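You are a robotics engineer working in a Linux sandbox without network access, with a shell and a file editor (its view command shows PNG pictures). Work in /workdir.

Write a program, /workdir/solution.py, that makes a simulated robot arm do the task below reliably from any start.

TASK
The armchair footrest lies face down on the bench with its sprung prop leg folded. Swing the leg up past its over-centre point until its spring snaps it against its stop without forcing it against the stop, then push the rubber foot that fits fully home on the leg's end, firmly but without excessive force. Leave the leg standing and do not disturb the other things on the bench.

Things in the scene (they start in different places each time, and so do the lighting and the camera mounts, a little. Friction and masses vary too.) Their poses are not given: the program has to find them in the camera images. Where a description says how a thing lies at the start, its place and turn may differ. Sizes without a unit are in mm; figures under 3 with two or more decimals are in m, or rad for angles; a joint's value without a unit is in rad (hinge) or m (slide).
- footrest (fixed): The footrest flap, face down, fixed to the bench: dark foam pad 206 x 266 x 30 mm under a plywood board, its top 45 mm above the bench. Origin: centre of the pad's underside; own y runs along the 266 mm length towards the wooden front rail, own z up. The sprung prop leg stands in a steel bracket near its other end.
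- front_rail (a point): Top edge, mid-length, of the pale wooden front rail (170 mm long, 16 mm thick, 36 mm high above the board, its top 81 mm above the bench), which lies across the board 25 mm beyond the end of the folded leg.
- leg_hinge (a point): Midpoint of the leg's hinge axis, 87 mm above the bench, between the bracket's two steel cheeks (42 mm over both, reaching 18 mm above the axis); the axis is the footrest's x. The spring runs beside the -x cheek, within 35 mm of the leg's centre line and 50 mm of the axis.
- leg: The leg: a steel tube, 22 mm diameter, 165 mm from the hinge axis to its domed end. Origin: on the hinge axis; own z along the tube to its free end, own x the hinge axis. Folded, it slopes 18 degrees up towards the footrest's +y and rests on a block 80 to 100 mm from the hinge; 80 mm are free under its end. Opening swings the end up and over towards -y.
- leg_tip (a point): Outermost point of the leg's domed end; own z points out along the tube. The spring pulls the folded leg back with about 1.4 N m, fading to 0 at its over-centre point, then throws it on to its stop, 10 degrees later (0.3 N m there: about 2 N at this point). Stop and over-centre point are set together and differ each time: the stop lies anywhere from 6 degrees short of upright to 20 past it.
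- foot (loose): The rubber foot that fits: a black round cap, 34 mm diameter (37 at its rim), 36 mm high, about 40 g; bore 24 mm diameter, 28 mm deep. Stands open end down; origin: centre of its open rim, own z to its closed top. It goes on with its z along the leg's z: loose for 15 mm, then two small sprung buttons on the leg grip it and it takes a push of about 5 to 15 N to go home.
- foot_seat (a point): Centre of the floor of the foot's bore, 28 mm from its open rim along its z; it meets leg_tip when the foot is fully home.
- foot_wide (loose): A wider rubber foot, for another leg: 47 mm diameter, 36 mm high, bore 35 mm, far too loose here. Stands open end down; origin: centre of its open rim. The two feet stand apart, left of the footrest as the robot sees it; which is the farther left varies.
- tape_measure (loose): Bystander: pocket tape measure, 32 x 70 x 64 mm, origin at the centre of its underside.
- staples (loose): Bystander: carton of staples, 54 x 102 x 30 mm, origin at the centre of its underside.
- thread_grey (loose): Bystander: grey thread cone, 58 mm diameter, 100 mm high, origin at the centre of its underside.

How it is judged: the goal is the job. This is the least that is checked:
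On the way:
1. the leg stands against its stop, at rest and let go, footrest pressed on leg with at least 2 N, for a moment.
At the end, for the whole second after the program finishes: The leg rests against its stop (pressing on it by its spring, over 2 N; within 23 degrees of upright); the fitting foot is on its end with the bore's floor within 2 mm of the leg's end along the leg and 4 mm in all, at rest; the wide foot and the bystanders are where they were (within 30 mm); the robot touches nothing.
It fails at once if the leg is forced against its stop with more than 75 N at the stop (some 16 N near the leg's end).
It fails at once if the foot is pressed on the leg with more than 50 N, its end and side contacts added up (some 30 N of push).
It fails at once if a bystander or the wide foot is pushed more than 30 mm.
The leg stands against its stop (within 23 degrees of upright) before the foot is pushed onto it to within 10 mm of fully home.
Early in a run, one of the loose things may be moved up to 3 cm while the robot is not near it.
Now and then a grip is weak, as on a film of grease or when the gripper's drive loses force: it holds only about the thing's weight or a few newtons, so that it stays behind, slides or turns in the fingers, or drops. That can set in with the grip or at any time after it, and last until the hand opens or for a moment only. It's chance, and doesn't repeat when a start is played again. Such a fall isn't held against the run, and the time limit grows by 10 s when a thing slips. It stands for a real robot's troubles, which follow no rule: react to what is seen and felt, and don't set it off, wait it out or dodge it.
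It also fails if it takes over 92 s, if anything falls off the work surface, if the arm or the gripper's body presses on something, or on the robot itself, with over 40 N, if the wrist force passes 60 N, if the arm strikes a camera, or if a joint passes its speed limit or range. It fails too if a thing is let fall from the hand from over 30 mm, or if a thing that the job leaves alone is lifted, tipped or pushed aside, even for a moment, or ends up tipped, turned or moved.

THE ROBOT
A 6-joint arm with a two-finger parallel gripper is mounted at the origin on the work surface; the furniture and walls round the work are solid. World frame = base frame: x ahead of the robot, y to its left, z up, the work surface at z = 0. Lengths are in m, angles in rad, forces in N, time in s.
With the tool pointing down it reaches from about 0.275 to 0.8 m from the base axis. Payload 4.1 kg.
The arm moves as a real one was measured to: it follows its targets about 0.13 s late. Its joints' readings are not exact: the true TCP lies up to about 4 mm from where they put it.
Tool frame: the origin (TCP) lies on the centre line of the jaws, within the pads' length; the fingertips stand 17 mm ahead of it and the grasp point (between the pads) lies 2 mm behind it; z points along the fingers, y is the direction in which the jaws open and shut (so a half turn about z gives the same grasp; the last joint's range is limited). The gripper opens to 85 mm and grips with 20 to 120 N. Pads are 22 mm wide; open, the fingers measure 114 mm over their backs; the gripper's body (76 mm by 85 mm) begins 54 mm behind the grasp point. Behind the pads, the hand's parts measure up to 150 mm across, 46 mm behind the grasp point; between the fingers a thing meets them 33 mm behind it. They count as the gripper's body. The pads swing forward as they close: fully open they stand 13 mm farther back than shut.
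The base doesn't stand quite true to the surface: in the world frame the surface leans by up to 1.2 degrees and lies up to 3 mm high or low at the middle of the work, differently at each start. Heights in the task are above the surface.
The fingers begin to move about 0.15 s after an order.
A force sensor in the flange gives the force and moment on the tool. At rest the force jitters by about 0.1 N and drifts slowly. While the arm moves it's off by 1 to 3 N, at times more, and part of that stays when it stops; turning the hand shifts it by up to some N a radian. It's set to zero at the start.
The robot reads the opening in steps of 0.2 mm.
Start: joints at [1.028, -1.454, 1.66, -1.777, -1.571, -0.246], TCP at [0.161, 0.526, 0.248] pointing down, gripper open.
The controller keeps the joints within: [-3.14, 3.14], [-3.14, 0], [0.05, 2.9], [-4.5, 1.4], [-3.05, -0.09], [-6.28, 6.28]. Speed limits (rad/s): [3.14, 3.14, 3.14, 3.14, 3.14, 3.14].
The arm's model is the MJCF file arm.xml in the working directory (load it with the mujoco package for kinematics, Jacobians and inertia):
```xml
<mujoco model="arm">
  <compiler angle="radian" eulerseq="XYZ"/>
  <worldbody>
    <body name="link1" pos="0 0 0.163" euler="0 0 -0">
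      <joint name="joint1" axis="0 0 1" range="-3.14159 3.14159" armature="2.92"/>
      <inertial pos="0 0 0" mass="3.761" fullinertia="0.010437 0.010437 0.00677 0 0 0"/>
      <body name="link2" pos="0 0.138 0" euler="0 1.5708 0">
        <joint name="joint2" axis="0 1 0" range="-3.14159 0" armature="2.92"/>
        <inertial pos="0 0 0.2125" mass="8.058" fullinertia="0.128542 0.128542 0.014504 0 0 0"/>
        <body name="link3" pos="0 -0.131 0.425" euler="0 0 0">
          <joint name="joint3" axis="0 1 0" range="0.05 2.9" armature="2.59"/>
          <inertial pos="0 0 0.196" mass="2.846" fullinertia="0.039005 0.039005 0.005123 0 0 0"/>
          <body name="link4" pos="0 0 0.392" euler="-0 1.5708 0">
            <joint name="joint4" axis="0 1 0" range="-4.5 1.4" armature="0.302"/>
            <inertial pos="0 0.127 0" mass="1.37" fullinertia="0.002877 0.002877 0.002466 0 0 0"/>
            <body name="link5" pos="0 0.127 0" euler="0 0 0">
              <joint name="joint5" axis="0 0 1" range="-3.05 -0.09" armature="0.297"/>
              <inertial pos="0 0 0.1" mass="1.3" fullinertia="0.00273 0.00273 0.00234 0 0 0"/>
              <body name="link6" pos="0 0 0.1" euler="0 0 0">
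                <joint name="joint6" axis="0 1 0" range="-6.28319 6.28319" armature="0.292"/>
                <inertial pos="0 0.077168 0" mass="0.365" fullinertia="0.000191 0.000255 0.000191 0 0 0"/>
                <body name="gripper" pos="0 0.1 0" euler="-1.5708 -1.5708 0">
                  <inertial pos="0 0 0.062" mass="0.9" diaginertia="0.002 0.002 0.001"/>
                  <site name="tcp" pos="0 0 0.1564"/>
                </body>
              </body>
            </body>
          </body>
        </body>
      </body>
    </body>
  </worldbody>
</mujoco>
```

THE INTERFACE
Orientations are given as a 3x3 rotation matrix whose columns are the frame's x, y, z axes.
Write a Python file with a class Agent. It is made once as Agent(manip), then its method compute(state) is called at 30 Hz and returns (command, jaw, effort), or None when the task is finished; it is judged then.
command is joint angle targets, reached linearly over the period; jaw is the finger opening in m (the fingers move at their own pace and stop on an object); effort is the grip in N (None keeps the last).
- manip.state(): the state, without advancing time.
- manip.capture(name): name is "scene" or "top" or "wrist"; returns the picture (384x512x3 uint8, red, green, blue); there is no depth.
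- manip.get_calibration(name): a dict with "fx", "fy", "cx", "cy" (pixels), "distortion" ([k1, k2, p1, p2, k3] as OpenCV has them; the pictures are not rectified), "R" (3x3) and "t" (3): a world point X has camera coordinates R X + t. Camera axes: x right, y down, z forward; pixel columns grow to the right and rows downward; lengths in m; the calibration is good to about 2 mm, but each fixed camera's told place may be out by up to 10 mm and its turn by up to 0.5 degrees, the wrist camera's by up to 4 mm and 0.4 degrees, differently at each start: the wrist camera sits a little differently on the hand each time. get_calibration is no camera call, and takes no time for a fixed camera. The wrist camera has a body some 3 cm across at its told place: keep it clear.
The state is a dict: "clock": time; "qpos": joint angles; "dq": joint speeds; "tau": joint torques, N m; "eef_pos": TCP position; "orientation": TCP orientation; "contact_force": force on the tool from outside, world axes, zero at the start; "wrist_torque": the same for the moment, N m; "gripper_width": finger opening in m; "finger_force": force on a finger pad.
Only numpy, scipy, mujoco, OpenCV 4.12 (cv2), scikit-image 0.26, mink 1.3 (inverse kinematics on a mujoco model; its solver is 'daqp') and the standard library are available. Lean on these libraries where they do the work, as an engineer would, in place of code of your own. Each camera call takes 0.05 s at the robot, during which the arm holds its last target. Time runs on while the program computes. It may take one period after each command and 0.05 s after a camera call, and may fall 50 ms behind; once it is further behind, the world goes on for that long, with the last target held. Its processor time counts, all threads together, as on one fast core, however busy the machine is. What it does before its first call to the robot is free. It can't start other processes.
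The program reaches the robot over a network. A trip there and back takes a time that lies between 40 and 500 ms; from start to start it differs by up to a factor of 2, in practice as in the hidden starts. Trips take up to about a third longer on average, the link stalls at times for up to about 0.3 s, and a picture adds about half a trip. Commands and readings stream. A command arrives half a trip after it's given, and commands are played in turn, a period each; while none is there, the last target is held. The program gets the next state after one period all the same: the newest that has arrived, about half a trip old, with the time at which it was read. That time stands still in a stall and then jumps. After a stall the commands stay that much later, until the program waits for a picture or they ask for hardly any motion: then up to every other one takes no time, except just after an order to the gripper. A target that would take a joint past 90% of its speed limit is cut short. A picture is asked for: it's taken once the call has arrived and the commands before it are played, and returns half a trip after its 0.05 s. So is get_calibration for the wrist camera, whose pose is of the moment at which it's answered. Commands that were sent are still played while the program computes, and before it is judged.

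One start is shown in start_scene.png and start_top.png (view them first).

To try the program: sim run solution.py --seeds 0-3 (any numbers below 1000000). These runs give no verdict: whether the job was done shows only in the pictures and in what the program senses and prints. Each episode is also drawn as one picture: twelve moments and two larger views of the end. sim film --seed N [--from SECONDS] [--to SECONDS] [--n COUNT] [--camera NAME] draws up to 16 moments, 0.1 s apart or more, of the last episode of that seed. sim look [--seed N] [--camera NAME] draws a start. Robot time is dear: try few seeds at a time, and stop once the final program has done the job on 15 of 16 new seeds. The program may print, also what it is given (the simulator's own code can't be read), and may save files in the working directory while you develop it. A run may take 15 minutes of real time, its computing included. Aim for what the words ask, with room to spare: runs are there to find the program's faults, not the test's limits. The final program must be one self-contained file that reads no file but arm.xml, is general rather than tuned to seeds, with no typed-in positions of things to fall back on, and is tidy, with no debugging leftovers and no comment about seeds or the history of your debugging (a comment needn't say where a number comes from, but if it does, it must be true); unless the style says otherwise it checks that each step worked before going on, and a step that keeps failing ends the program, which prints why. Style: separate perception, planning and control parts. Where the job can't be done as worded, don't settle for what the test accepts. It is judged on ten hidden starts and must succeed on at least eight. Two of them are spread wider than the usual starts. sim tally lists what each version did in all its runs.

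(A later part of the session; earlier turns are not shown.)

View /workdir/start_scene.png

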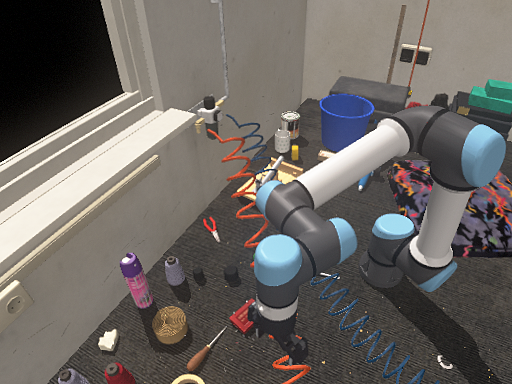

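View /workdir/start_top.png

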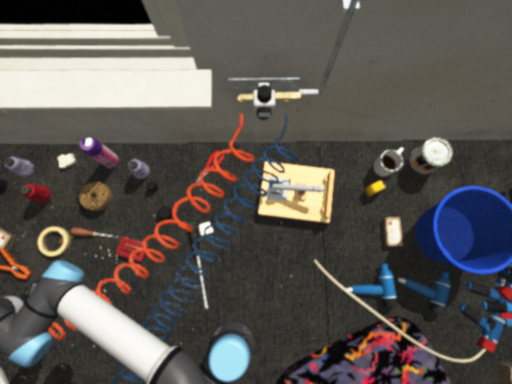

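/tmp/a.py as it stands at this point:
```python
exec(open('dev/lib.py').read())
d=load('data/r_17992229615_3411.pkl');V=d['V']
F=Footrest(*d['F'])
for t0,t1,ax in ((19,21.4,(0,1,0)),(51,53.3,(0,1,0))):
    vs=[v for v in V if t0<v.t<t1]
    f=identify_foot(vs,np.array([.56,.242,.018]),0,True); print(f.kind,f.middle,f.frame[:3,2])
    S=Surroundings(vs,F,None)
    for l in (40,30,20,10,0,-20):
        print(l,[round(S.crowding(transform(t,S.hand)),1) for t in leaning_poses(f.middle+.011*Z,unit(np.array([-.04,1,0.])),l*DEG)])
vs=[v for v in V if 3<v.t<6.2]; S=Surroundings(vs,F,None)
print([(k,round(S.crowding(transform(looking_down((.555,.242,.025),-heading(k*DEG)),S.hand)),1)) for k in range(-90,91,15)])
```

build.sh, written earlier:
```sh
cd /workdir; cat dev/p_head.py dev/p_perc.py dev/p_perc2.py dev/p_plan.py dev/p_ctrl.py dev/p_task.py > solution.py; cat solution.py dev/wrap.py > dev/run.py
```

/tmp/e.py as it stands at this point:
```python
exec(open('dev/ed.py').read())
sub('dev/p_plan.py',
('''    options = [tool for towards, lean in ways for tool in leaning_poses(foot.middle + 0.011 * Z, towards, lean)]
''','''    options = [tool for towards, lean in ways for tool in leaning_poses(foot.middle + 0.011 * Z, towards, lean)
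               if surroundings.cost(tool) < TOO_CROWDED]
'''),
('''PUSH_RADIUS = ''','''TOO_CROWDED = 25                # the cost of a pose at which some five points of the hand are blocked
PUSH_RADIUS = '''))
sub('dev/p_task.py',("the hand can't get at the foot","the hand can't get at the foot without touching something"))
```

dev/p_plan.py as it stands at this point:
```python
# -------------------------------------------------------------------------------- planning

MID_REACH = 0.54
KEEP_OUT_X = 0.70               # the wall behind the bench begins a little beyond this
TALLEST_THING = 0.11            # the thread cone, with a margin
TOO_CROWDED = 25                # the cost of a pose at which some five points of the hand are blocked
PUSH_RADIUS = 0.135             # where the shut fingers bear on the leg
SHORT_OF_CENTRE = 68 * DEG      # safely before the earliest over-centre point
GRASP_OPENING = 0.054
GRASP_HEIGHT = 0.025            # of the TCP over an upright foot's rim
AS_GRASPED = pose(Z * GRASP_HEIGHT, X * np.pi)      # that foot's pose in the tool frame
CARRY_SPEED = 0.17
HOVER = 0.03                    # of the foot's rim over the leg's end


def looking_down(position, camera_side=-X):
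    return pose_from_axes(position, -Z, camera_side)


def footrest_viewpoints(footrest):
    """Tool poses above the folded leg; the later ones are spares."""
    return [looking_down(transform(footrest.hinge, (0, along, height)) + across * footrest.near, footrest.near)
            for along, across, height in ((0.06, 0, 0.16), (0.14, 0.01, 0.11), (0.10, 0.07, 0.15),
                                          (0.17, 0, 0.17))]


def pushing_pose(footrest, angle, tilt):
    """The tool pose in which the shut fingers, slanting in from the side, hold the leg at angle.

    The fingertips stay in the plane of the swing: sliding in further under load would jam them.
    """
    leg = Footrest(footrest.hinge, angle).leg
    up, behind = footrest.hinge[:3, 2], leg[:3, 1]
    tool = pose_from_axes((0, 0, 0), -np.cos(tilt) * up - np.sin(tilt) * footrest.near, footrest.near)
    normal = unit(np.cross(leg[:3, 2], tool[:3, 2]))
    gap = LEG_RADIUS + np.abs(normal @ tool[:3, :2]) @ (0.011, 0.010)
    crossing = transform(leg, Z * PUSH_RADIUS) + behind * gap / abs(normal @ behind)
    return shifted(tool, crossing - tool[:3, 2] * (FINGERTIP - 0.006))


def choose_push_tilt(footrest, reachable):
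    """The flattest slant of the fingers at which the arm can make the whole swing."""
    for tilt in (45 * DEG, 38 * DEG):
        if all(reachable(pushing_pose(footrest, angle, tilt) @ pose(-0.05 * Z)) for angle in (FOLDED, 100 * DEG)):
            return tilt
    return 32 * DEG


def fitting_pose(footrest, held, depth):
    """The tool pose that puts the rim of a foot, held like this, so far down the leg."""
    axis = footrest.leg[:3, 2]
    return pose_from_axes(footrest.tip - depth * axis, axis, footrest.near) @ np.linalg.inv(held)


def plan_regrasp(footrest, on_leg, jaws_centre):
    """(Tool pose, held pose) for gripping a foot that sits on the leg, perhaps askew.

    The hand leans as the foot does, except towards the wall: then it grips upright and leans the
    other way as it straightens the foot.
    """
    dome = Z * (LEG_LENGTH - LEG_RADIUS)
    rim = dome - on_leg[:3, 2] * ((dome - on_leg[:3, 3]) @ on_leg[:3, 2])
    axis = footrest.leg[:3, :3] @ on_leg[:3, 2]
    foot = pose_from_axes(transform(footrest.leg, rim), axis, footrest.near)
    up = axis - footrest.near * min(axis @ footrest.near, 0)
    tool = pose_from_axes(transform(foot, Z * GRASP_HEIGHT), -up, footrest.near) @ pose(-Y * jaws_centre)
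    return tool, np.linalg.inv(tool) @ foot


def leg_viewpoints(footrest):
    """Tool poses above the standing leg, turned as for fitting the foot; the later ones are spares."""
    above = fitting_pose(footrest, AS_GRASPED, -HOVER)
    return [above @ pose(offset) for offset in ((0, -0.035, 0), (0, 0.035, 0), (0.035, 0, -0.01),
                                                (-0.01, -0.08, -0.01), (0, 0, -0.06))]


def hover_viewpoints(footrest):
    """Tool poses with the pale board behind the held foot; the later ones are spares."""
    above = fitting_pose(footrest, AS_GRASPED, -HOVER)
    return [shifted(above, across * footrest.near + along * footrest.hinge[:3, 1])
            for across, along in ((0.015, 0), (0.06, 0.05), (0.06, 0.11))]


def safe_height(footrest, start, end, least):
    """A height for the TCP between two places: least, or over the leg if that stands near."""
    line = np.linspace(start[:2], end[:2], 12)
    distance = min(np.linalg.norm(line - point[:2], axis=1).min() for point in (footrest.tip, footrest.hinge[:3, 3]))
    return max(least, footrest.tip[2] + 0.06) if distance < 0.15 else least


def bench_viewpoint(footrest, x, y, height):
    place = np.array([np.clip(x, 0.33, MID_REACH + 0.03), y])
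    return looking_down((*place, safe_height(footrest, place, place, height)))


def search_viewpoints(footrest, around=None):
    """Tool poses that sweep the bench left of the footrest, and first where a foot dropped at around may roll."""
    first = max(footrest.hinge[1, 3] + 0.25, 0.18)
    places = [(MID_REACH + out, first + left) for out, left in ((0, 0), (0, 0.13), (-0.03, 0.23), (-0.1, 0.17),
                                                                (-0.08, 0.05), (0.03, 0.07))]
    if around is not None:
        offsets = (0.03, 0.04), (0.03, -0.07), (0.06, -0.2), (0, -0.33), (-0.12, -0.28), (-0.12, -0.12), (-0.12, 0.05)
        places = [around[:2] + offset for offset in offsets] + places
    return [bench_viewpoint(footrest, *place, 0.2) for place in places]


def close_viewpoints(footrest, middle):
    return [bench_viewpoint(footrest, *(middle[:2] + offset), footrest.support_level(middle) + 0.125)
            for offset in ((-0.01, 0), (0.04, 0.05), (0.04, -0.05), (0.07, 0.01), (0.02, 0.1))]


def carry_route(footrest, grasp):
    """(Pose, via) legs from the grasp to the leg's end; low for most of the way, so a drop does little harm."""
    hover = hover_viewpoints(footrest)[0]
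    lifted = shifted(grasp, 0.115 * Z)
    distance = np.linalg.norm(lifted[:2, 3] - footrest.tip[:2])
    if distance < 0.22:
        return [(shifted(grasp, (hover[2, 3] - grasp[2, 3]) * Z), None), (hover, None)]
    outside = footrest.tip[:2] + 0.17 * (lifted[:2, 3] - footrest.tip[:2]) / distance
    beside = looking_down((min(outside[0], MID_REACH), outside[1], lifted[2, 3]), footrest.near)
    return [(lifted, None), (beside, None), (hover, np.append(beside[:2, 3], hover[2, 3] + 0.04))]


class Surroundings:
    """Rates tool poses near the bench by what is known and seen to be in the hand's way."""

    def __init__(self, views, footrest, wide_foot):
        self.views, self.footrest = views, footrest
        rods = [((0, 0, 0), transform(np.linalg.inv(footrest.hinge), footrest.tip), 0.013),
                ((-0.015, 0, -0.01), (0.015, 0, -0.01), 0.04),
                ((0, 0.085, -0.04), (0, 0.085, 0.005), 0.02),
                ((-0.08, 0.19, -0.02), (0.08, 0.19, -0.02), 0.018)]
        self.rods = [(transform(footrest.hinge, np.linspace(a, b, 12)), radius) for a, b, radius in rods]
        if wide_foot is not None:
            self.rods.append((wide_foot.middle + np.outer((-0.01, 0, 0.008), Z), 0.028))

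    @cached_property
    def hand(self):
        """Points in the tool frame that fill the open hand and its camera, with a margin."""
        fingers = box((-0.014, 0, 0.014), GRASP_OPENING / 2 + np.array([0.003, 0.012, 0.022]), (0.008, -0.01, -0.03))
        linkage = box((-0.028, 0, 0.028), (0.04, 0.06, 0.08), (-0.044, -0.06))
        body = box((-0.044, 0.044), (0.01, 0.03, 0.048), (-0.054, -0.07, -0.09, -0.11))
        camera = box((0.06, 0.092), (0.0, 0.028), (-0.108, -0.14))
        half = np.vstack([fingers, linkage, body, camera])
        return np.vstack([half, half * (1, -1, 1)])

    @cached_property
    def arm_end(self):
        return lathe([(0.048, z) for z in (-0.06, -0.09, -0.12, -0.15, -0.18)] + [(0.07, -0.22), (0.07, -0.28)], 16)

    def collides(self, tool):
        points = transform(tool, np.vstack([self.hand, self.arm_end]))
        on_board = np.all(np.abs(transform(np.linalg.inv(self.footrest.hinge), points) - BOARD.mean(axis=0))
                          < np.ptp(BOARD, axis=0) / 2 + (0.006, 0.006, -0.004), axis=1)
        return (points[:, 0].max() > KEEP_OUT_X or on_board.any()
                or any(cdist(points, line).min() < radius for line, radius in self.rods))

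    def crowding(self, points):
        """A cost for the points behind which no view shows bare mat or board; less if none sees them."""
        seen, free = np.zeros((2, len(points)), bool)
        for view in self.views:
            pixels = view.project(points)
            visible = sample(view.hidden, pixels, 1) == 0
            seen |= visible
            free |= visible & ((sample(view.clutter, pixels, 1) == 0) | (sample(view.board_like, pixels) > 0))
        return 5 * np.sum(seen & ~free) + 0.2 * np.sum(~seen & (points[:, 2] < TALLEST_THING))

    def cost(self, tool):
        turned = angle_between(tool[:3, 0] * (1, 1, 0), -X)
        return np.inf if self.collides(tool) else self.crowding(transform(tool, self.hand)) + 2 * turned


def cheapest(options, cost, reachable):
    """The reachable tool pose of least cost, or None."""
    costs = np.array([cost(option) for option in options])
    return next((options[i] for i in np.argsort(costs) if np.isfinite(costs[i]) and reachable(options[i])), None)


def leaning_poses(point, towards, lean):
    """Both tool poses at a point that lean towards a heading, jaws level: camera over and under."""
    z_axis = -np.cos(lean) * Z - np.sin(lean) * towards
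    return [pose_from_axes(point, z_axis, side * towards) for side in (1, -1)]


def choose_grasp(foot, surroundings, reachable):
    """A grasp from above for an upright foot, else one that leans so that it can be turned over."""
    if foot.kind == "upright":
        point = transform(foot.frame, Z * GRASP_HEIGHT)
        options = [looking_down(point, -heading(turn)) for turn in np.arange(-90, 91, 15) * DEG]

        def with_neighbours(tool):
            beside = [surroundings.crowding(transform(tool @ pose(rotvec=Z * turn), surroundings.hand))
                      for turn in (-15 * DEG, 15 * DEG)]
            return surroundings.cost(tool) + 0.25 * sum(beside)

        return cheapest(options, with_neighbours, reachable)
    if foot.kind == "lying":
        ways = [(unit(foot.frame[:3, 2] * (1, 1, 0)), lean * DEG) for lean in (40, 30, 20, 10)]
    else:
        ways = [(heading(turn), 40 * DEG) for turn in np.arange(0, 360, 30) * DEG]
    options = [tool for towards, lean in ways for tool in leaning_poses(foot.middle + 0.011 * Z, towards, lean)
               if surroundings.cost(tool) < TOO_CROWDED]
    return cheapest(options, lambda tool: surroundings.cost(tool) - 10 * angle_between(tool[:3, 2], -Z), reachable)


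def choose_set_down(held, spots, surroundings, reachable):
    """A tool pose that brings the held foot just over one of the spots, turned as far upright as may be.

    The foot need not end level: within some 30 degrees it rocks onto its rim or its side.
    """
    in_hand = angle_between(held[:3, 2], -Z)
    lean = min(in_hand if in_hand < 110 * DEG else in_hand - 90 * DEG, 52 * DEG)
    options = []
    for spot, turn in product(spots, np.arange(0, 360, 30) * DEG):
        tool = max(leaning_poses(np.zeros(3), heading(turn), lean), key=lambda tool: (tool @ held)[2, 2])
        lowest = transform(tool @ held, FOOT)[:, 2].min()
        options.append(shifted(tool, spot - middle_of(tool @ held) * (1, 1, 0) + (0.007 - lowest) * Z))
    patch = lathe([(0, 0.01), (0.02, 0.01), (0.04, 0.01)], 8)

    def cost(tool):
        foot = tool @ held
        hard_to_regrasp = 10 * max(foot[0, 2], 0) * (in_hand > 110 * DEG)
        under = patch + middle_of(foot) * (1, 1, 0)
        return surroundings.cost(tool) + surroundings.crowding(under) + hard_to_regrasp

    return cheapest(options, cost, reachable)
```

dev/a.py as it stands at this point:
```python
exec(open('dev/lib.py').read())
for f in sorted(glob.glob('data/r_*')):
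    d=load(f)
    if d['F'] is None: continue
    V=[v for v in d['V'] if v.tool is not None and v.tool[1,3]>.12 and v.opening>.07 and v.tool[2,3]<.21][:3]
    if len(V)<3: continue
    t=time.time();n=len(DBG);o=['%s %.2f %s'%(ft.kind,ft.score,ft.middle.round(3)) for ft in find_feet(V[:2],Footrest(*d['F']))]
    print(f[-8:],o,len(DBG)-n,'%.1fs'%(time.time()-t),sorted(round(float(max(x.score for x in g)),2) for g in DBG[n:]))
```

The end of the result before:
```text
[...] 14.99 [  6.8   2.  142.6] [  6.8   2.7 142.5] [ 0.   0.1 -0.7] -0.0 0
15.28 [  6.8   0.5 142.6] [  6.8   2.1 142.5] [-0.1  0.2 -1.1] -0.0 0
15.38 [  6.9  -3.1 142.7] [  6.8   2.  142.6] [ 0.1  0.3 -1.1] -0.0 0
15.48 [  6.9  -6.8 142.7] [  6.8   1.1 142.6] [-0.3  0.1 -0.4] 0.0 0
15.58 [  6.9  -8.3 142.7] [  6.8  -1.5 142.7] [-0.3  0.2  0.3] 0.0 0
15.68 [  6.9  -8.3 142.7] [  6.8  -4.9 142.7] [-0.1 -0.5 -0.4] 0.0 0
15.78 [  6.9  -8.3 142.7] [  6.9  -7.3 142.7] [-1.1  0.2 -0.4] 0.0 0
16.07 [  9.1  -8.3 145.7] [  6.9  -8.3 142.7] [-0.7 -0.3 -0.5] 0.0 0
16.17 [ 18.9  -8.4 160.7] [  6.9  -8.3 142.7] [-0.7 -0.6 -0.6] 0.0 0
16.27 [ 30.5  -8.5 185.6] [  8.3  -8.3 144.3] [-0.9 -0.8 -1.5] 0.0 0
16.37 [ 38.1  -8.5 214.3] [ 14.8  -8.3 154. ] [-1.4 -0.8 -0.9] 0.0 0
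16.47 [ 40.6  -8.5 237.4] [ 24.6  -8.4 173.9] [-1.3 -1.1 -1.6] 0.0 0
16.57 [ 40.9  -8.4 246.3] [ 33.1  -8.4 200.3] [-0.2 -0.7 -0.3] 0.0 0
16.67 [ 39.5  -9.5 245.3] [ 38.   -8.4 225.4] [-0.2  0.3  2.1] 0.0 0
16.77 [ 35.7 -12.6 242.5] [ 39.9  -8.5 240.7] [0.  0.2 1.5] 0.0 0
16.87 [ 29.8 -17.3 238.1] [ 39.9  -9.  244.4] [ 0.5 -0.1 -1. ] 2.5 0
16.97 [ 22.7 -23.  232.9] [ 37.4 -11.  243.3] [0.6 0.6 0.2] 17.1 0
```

```bash
cd /workdir; cat > /tmp/a.py <<'EOF'
import pickle,glob,numpy as np
seen=set()
for f in sorted(glob.glob('data/r_*.pkl')):
    try: d=pickle.load(open(f,'rb'))
    except Exception: continue
    if not d.get('F'): continue
    H=d['F'][0]
    tr=[x for x in d['tr'] if x[0]['gripper_width']<.003 and 5<x[0]['clock']<14 and len(x)>3]
    if not tr: continue
    Fz=np.array([(x[0]['contact_force']-x[2])@H[:3,:3] for x in tr]); n=np.linalg.norm(Fz,axis=1); i=n.argmax()
    tilt=np.degrees(np.arccos(-tr[i][0]['orientation'][2,2]))
    print(f,H[:2,3].round(3),'yaw %.0f tilt %.0f'%(np.degrees(np.arctan2(-H[1,0],-H[0,0])),tilt),'peak %.0f'%n[i],Fz[i].round(0))
EOF
python3 /tmp/a.py
```

```text
data/r_17992183355_1549.pkl [ 0.553 -0.111] yaw -16 tilt 43 peak 40 [ 32.  -6. -23.]
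data/r_17992183723_1548.pkl [ 0.529 -0.195] yaw 15 tilt 43 peak 53 [ 48.  -5. -21.]
data/r_17992186948_1676.pkl [ 0.554 -0.112] yaw -17 tilt 44 peak 21 [ 10.  -7. -17.]
data/r_17992187017_1675.pkl [ 0.53  -0.196] yaw 15 tilt 44 peak 17 [  8.  -6. -14.]
data/r_17992189307_1818.pkl [ 0.572 -0.231] yaw 3 tilt 46 peak 17 [  9.  -6. -13.]
data/r_17992189518_1817.pkl [ 0.531 -0.179] yaw -14 tilt 44 peak 20 [  8.  -8. -16.]
data/r_17992194222_1950.pkl [ 0.551 -0.148] yaw -8 tilt 44 peak 17 [  7.  -5. -14.]
data/r_17992194665_1952.pkl [ 0.471 -0.096] yaw -9 tilt 38 peak 21 [ 14.  -4. -15.]
data/r_17992195029_1951.pkl [ 0.48  -0.099] yaw -4 tilt 44 peak 19 [  9.  -6. -16.]
data/r_17992200835_2362.pkl [ 0.551 -0.148] yaw -8 tilt 44 peak 17 [  7.  -5. -14.]
data/r_17992200914_2361.pkl [ 0.519 -0.077] yaw -14 tilt 44 peak 18 [  8.  -5. -15.]
data/r_17992202285_2397.pkl [ 0.395 -0.161] yaw -8 tilt 45 peak 18 [  9.  -5. -15.]
data/r_17992202417_2398.pkl [ 0.602 -0.085] yaw -4 tilt 43 peak 19 [  8.  -3. -17.]
data/r_17992205680_2497.pkl [ 0.408 -0.161] yaw 10 tilt 44 peak 19 [ 10.  -5. -16.]
data/r_17992207118_2543.pkl [ 0.447 -0.087] yaw 9 tilt 43 peak 20 [  9.  -6. -17.]
data/r_17992211121_2759.pkl [ 0.408 -0.161] yaw 10 tilt 44 peak 19 [  9.  -7. -16.]
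data/r_17992212945_2789.pkl [ 0.562 -0.25 ] yaw -16 tilt 45 peak 18 [  7.  -6. -15.]
data/r_17992213039_2788.pkl [ 0.447 -0.087] yaw 9 tilt 43 peak 20 [ 10.  -6. -16.]
data/r_17992213043_2790.pkl [ 0.558 -0.196] yaw -12 tilt 44 peak 17 [  7.  -6. -14.]
data/r_17992217682_2951.pkl [ 0.498 -0.177] yaw -11 tilt 45 peak 18 [  8.  -6. -16.]
data/r_17992217723_2952.pkl [ 0.571 -0.249] yaw -8 tilt 44 peak 17 [  7.  -6. -14.]
data/r_17992220948_3074.pkl [ 0.498 -0.176] yaw -11 tilt 45 peak 18 [  9.  -6. -15.]
data/r_17992221087_3076.pkl [ 0.451 -0.116] yaw 12 tilt 45 peak 20 [  8.  -8. -16.]
data/r_17992221126_3073.pkl [ 0.408 -0.161] yaw 10 tilt 44 peak 20 [  9.  -6. -16.]
data/r_17992223272_3183.pkl [ 0.451 -0.116] yaw 12 tilt 45 peak 20 [ 10.  -7. -16.]
data/r_17992228437_3376.pkl [ 0.451 -0.116] yaw 12 tilt 45 peak 20 [ 10.  -7. -16.]
data/r_17992237620_3783.pkl [ 0.582 -0.228] yaw -7 tilt 44 peak 17 [  8.  -2. -14.]
data/r_17992237684_3781.pkl [ 0.506 -0.063] yaw -16 tilt 37 peak 33 [ 26.  -6. -20.]
```

```bash
cd /workdir; cat > /tmp/e.py <<'EOF'
exec(open('dev/ed.py').read())
sub('dev/p_plan.py',
('''    The fingertips stay in the plane of the swing: sliding in further under load would jam them.
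''','''    The fingers keep their depth, as sliding in further under load would jam them. That depth is
    such that the folded leg bears on the pads, not on the wider links above them.
'''),
('''    return shifted(tool, crossing - tool[:3, 2] * (FINGERTIP - 0.006))''',
'''    beyond = 0.026 - 0.021 / np.tan(tilt)
    return shifted(tool, crossing - tool[:3, 2] * (FINGERTIP - beyond))'''))
EOF
python3 /tmp/e.py; sh dev/build.sh
for t in 38 32; do (cat dev/run.py; cat <<EOF
choose_push_tilt=lambda f,r: $t*DEG
_A3=Agent
class Agent(_A3):
    def fit_foot(s):
        raise Failure('test over')
        yield
EOF
) > dev/run_sw.py; sim run dev/run_sw.py --seeds 100 | grep -v drawn; done; python3 /tmp/a.py | tail -2
cat > /tmp/b.py <<'EOF'
exec(open('dev/lib.py').read())
class M:
    def state(s): return dict(qpos=np.zeros(6),eef_pos=np.zeros(3),orientation=np.eye(3))
    def get_calibration(s,n): return dict(t=np.zeros(3),R=np.eye(3))
a=Arm(M())
for yaw in (-25,-15,0,15,25):
  print(yaw)
  for y in (-.02,-.06,-.1,-.16,-.24): print(y,[round(choose_push_tilt(Footrest(pose((x,y,.087),Z*(yaw+180)*DEG),FOLDED),a.reachable)/DEG) for x in (.37,.4,.45,.5,.55,.6)])
EOF
python3 /tmp/b.py
```

```text
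seed 100: ran (20.62 s, 0.12 s of it while the program computed)
  peaks (forces smoothed over 0.04 s; joint_speed as a share of its limit): {'wrist_N': 19.48, 'joint_speed': 0.72}
  printed:
     19.0 s  the leg stands at 110.2 degrees
     19.0 s  giving up: test over
    data/r_17992240568_3894.pkl
1 run
seed 100: ran (20.38 s, 0.11 s of it while the program computed)
  peaks (forces smoothed over 0.04 s; joint_speed as a share of its limit): {'wrist_N': 23.25, 'joint_speed': 0.72}
  printed:
     18.8 s  the leg stands at 110.4 degrees
     18.8 s  giving up: test over
    data/r_17992241767_3917.pkl
1 run
data/r_17992240568_3894.pkl [ 0.506 -0.063] yaw -16 tilt 37 peak 20 [ 10.  -6. -17.]
data/r_17992241767_3917.pkl [ 0.506 -0.063] yaw -16 tilt 31 peak 23 [ 13.  -8. -17.]
-25
-0.02 [32, 32, 32, 32, 38, 45]
-0.06 [32, 32, 32, 32, 45, 45]
-0.1 [32, 32, 32, 38, 45, 45]
-0.16 [32, 32, 38, 45, 45, 45]
-0.24 [38, 45, 45, 45, 45, 45]
-15
-0.02 [32, 32, 32, 38, 45, 45]
-0.06 [32, 32, 32, 38, 45, 45]
-0.1 [32, 32, 38, 45, 45, 45]
-0.16 [38, 38, 45, 45, 45, 45]
-0.24 [45, 45, 45, 45, 45, 45]
0
-0.02 [32, 32, 38, 45, 45, 45]
-0.06 [38, 38, 45, 45, 45, 45]
-0.1 [38, 45, 45, 45, 45, 45]
-0.16 [45, 45, 45, 45, 45, 45]
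-0.24 [45, 45, 45, 45, 45, 45]
15
-0.02 [45, 45, 45, 45, 45, 45]
-0.06 [45, 45, 45, 45, 45, 45]
-0.1 [45, 45, 45, 45, 45, 45]
-0.16 [45, 45, 45, 45, 45, 45]
-0.24 [45, 45, 45, 45, 45, 45]
25
-0.02 [45, 45, 45, 45, 45, 45]
-0.06 [45, 45, 45, 45, 45, 45]
-0.1 [45, 45, 45, 45, 45, 45]
-0.16 [45, 45, 45, 45, 45, 45]
-0.24 [45, 45, 45, 45, 45, 45]
```

```bash
cd /workdir; sim run solution.py --seeds 200-205 | grep -v drawn
```

```text
seed 200: ran (46.43 s, 0.42 s of it while the program computed)
  peaks (forces smoothed over 0.04 s; joint_speed as a share of its limit): {'wrist_N': 16.25, 'joint_speed': 0.71}
  printed:
     17.4 s  the leg stands at 99.0 degrees
     21.9 s  the foot is upright at [0.443 0.418 0.014]
     44.8 s  the foot's depth on the leg: felt 28.7 mm, seen 28.5 mm
     44.8 s  done: the leg stands and the foot is home
seed 201: ran (47.18 s, 0.5 s of it while the program computed)
  peaks (forces smoothed over 0.04 s; joint_speed as a share of its limit): {'wrist_N': 17.77, 'joint_speed': 0.7}
  printed:
     18.4 s  the leg stands at 101.6 degrees
     22.9 s  the foot is upright at [0.515 0.223 0.018]
     45.6 s  the foot's depth on the leg: felt 33.1 mm, seen 27.9 mm
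     45.6 s  done: the leg stands and the foot is home
seed 202: ran (42.28 s, 0.38 s of it while the program computed)
  peaks (forces smoothed over 0.04 s; joint_speed as a share of its limit): {'wrist_N': 16.53, 'joint_speed': 0.72}
  printed:
     15.4 s  the leg stands at 91.3 degrees
     19.6 s  the foot is upright at [0.589 0.283 0.017]
     40.7 s  the foot's depth on the leg: felt 27.1 mm, seen 28.2 mm
     40.7 s  done: the leg stands and the foot is home
seed 203: ran (42.31 s, 0.35 s of it while the program computed)
  peaks (forces smoothed over 0.04 s; joint_speed as a share of its limit): {'wrist_N': 17.97, 'joint_speed': 0.72}
  printed:
     15.2 s  the leg stands at 90.9 degrees
     19.3 s  the foot is upright at [0.532 0.391 0.011]
     40.8 s  the foot's depth on the leg: felt 29.6 mm, seen 27.4 mm
     40.8 s  done: the leg stands and the foot is home
seed 204: ran (42.45 s, 0.28 s of it while the program computed)
  peaks (forces smoothed over 0.04 s; joint_speed as a share of its limit): {'wrist_N': 15.57, 'joint_speed': 0.71}
  printed:
     14.8 s  the leg stands at 84.1 degrees
     19.2 s  the foot is upright at [0.529 0.349 0.022]
     40.8 s  the foot's depth on the leg: felt 28.8 mm, seen 27.3 mm
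     40.8 s  done: the leg stands and the foot is home
seed 205: ran (49.2 s, 0.45 s of it while the program computed)
  peaks (forces smoothed over 0.04 s; joint_speed as a share of its limit): {'wrist_N': 17.06, 'joint_speed': 0.7}
  printed:
     17.8 s  the leg stands at 95.0 degrees
     22.2 s  the foot is upright at [0.447 0.277 0.021]
     47.6 s  the foot's depth on the leg: felt 32.4 mm, seen 28.7 mm
     47.6 s  done: the leg stands and the foot is home
6 run
```

```bash
cd /workdir; sim run solution.py --seeds 206-210 | grep -v drawn
```

```text
seed 206: ran (45.63 s, 0.42 s of it while the program computed)
  peaks (forces smoothed over 0.04 s; joint_speed as a share of its limit): {'wrist_N': 17.64, 'joint_speed': 0.72}
  printed:
     17.6 s  the leg stands at 108.6 degrees
     21.5 s  the foot is upright at [0.503 0.332 0.012]
     44.1 s  the foot's depth on the leg: felt 30.8 mm, seen 29.8 mm
     44.1 s  done: the leg stands and the foot is home
seed 207: ran (44.72 s, 0.46 s of it while the program computed)
  peaks (forces smoothed over 0.04 s; joint_speed as a share of its limit): {'wrist_N': 17.44, 'joint_speed': 0.71}
  printed:
     18.9 s  the leg stands at 105.8 degrees
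     23.0 s  the foot is upright at [0.533 0.249 0.021]
     43.1 s  the foot's depth on the leg: felt 29.2 mm, seen 27.6 mm
     43.1 s  done: the leg stands and the foot is home
seed 208: ran (46.97 s, 0.41 s of it while the program computed)
  peaks (forces smoothed over 0.04 s; joint_speed as a share of its limit): {'wrist_N': 18.0, 'joint_speed': 0.7}
  printed:
     18.1 s  the leg stands at 108.9 degrees
     22.2 s  the foot is upright at [0.499 0.37  0.025]
     45.4 s  the foot's depth on the leg: felt 32.0 mm, seen 29.6 mm
     45.4 s  done: the leg stands and the foot is home
seed 209: ran (42.83 s, 0.42 s of it while the program computed)
  peaks (forces smoothed over 0.04 s; joint_speed as a share of its limit): {'wrist_N': 15.98, 'joint_speed': 0.71}
  printed:
     15.4 s  the leg stands at 87.4 degrees
     19.5 s  the foot is upright at [0.495 0.37  0.02 ]
     41.2 s  the foot's depth on the leg: felt 28.7 mm, seen 28.5 mm
     41.2 s  done: the leg stands and the foot is home
seed 210: ran (65.36 s, 0.53 s of it while the program computed)
  peaks (forces smoothed over 0.04 s; joint_speed as a share of its limit): {'wrist_N': 16.85, 'joint_speed': 0.71}
  printed:
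     15.7 s  the leg stands at 83.9 degrees
     20.0 s  the foot is upright at [0.426 0.275 0.014]
     42.1 s  the foot's depth on the leg: felt 29.8 mm, seen 23.4 mm
     42.1 s  the foot isn't home yet: gripping it again
     54.9 s  the foot's depth on the leg: felt unknown, seen 28.6 mm
     54.9 s  the foot isn't home yet: gripping it again
     63.8 s  the foot's depth on the leg: felt 29.4 mm, seen 28.9 mm
     63.8 s  done: the leg stands and the foot is home
5 run
```

```bash
cd /workdir; sim run solution.py --seeds 211-215 | grep -v drawn; sim tally | tail -3; ls -t pics | head -20
```

```text
seed 211: ran (45.45 s, 0.41 s of it while the program computed)
  peaks (forces smoothed over 0.04 s; joint_speed as a share of its limit): {'wrist_N': 16.68, 'joint_speed': 0.71}
  printed:
     15.3 s  the leg stands at 92.4 degrees
     19.2 s  the foot is upright at [0.576 0.354 0.019]
     43.9 s  the foot's depth on the leg: felt 31.2 mm, seen 28.7 mm
     43.9 s  done: the leg stands and the foot is home
seed 212: ran (43.96 s, 0.52 s of it while the program computed)
  peaks (forces smoothed over 0.04 s; joint_speed as a share of its limit): {'wrist_N': 15.45, 'joint_speed': 0.72}
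  printed:
     16.1 s  the leg stands at 88.2 degrees
     20.9 s  the foot is upright at [0.438 0.246 0.018]
     42.3 s  the foot's depth on the leg: felt 27.5 mm, seen 28.1 mm
     42.3 s  done: the leg stands and the foot is home
seed 213: ran (43.1 s, 0.37 s of it while the program computed)
  peaks (forces smoothed over 0.04 s; joint_speed as a share of its limit): {'wrist_N': 18.04, 'joint_speed': 0.71}
  printed:
     16.1 s  the leg stands at 94.2 degrees
     20.1 s  the foot is upright at [0.546 0.363 0.021]
     41.5 s  the foot's depth on the leg: felt 30.7 mm, seen 28.8 mm
     41.5 s  done: the leg stands and the foot is home
seed 214: ran (46.73 s, 0.52 s of it while the program computed)
  peaks (forces smoothed over 0.04 s; joint_speed as a share of its limit): {'wrist_N': 17.5, 'joint_speed': 0.72}
  printed:
     17.8 s  the leg stands at 96.1 degrees
     22.4 s  the foot is upright at [0.546 0.344 0.025]
     45.1 s  the foot's depth on the leg: felt 29.7 mm, seen 28.0 mm
     45.1 s  done: the leg stands and the foot is home
seed 215: ran (44.92 s, 0.42 s of it while the program computed)
  peaks (forces smoothed over 0.04 s; joint_speed as a share of its limit): {'wrist_N': 16.13, 'joint_speed': 0.7}
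  printed:
     16.9 s  the leg stands at 97.9 degrees
     21.5 s  the foot is upright at [0.515 0.213 0.015]
     43.3 s  the foot's depth on the leg: felt 30.1 mm, seen 28.6 mm
     43.3 s  done: the leg stands and the foot is home
5 run
version 20, dev/run_sw.py: 1 runs, on seeds 100; peak wrist force 20 N, highest fall 0 mm, largest shift of a thing to be left alone 0 mm
version 21, dev/run_sw.py: 1 runs, on seeds 100; peak wrist force 23 N, highest fall 0 mm, largest shift of a thing to be left alone 0 mm
version 22, solution.py as it stands: 16 runs, on seeds 200-215; peak wrist force 18 N, highest fall 0 mm, largest shift of a thing to be left alone 0 mm
film_61_215.png
film_61_214.png
film_61_213.png
film_61_212.png
film_61_211.png
film_56_210.png
film_56_209.png
film_56_208.png
film_56_207.png
film_56_206.png
film_51_205.png
film_51_204.png
film_51_203.png
film_51_202.png
film_51_201.png
film_51_200.png
film_45_100.png
film_44_100.png
film_43_102.png
film_43_100.png
```

```bash
cd /workdir; python3 - <<'EOF'
import cv2,glob,numpy as np
t=[]
for s in range(200,216):
    im=cv2.imread(glob.glob(f'pics/film_*_{s}.png')[0])[675:,:600]
    im=cv2.resize(np.clip(im*1.3,0,255).astype(np.uint8),(400,300),interpolation=cv2.INTER_AREA); cv2.putText(im,str(s),(330,20),0,.7,(0,255,0),2); t.append(im)
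cv2.imwrite('pics/z.png',np.vstack([np.hstack(t[i*4:i*4+4]) for i in range(4)]))
EOF
sim film --seed 210 --from 33 --to 65 --n 16 --camera wrist
```

View /workdir/pics/z.png

```text
picture: /workdir/pics/part_3_210.png
```

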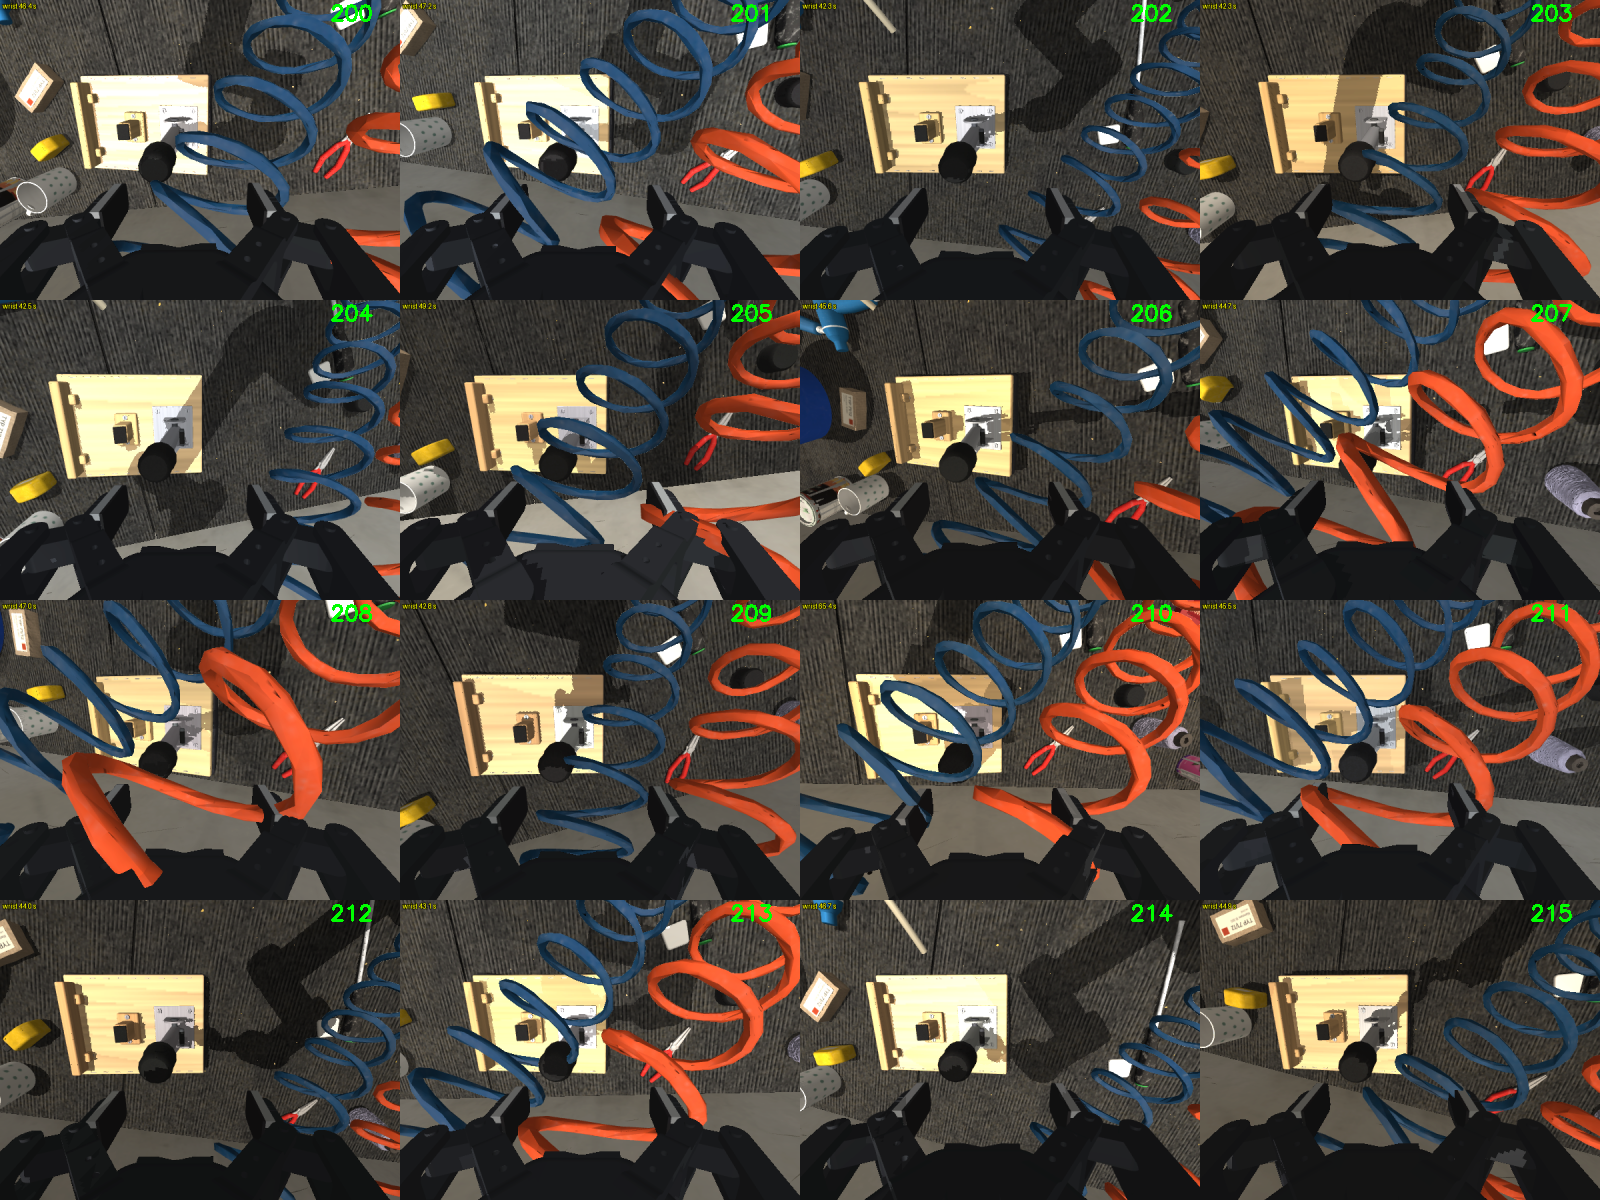

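View /workdir/pics/part_3_210.png

```bash
cd /workdir; grep -n -i 'dbg\|seed\|debug\|todo\|open(' solution.py; grep -n 'print(' solution.py; wc -l solution.py; sim tally | tail -1
```

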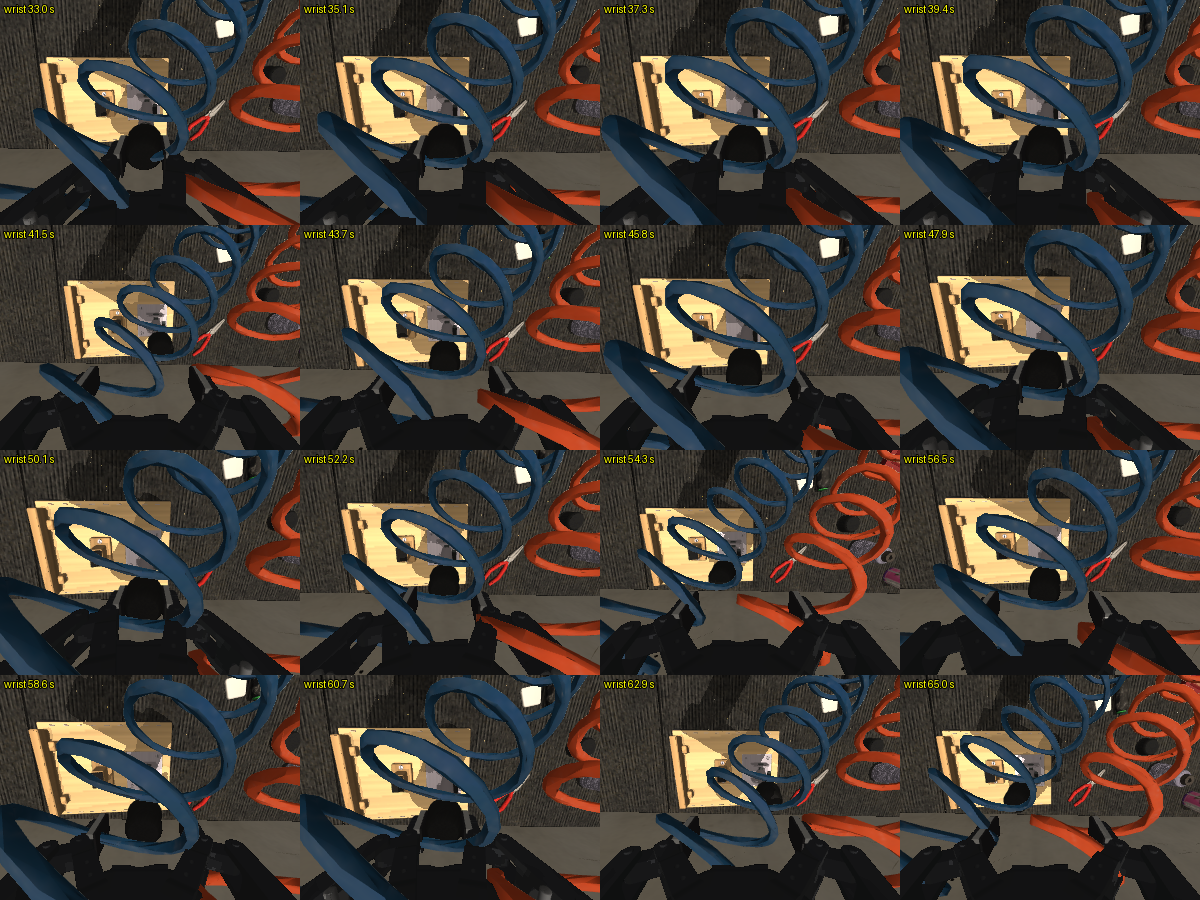

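```text
1035:        print(f"{self.arm.state['clock']:5.1f} s  {message}")
1331 solution.py
version 22, solution.py as it stands: 16 runs, on seeds 200-215; peak wrist force 18 N, highest fall 0 mm, largest shift of a thing to be left alone 0 mm
```

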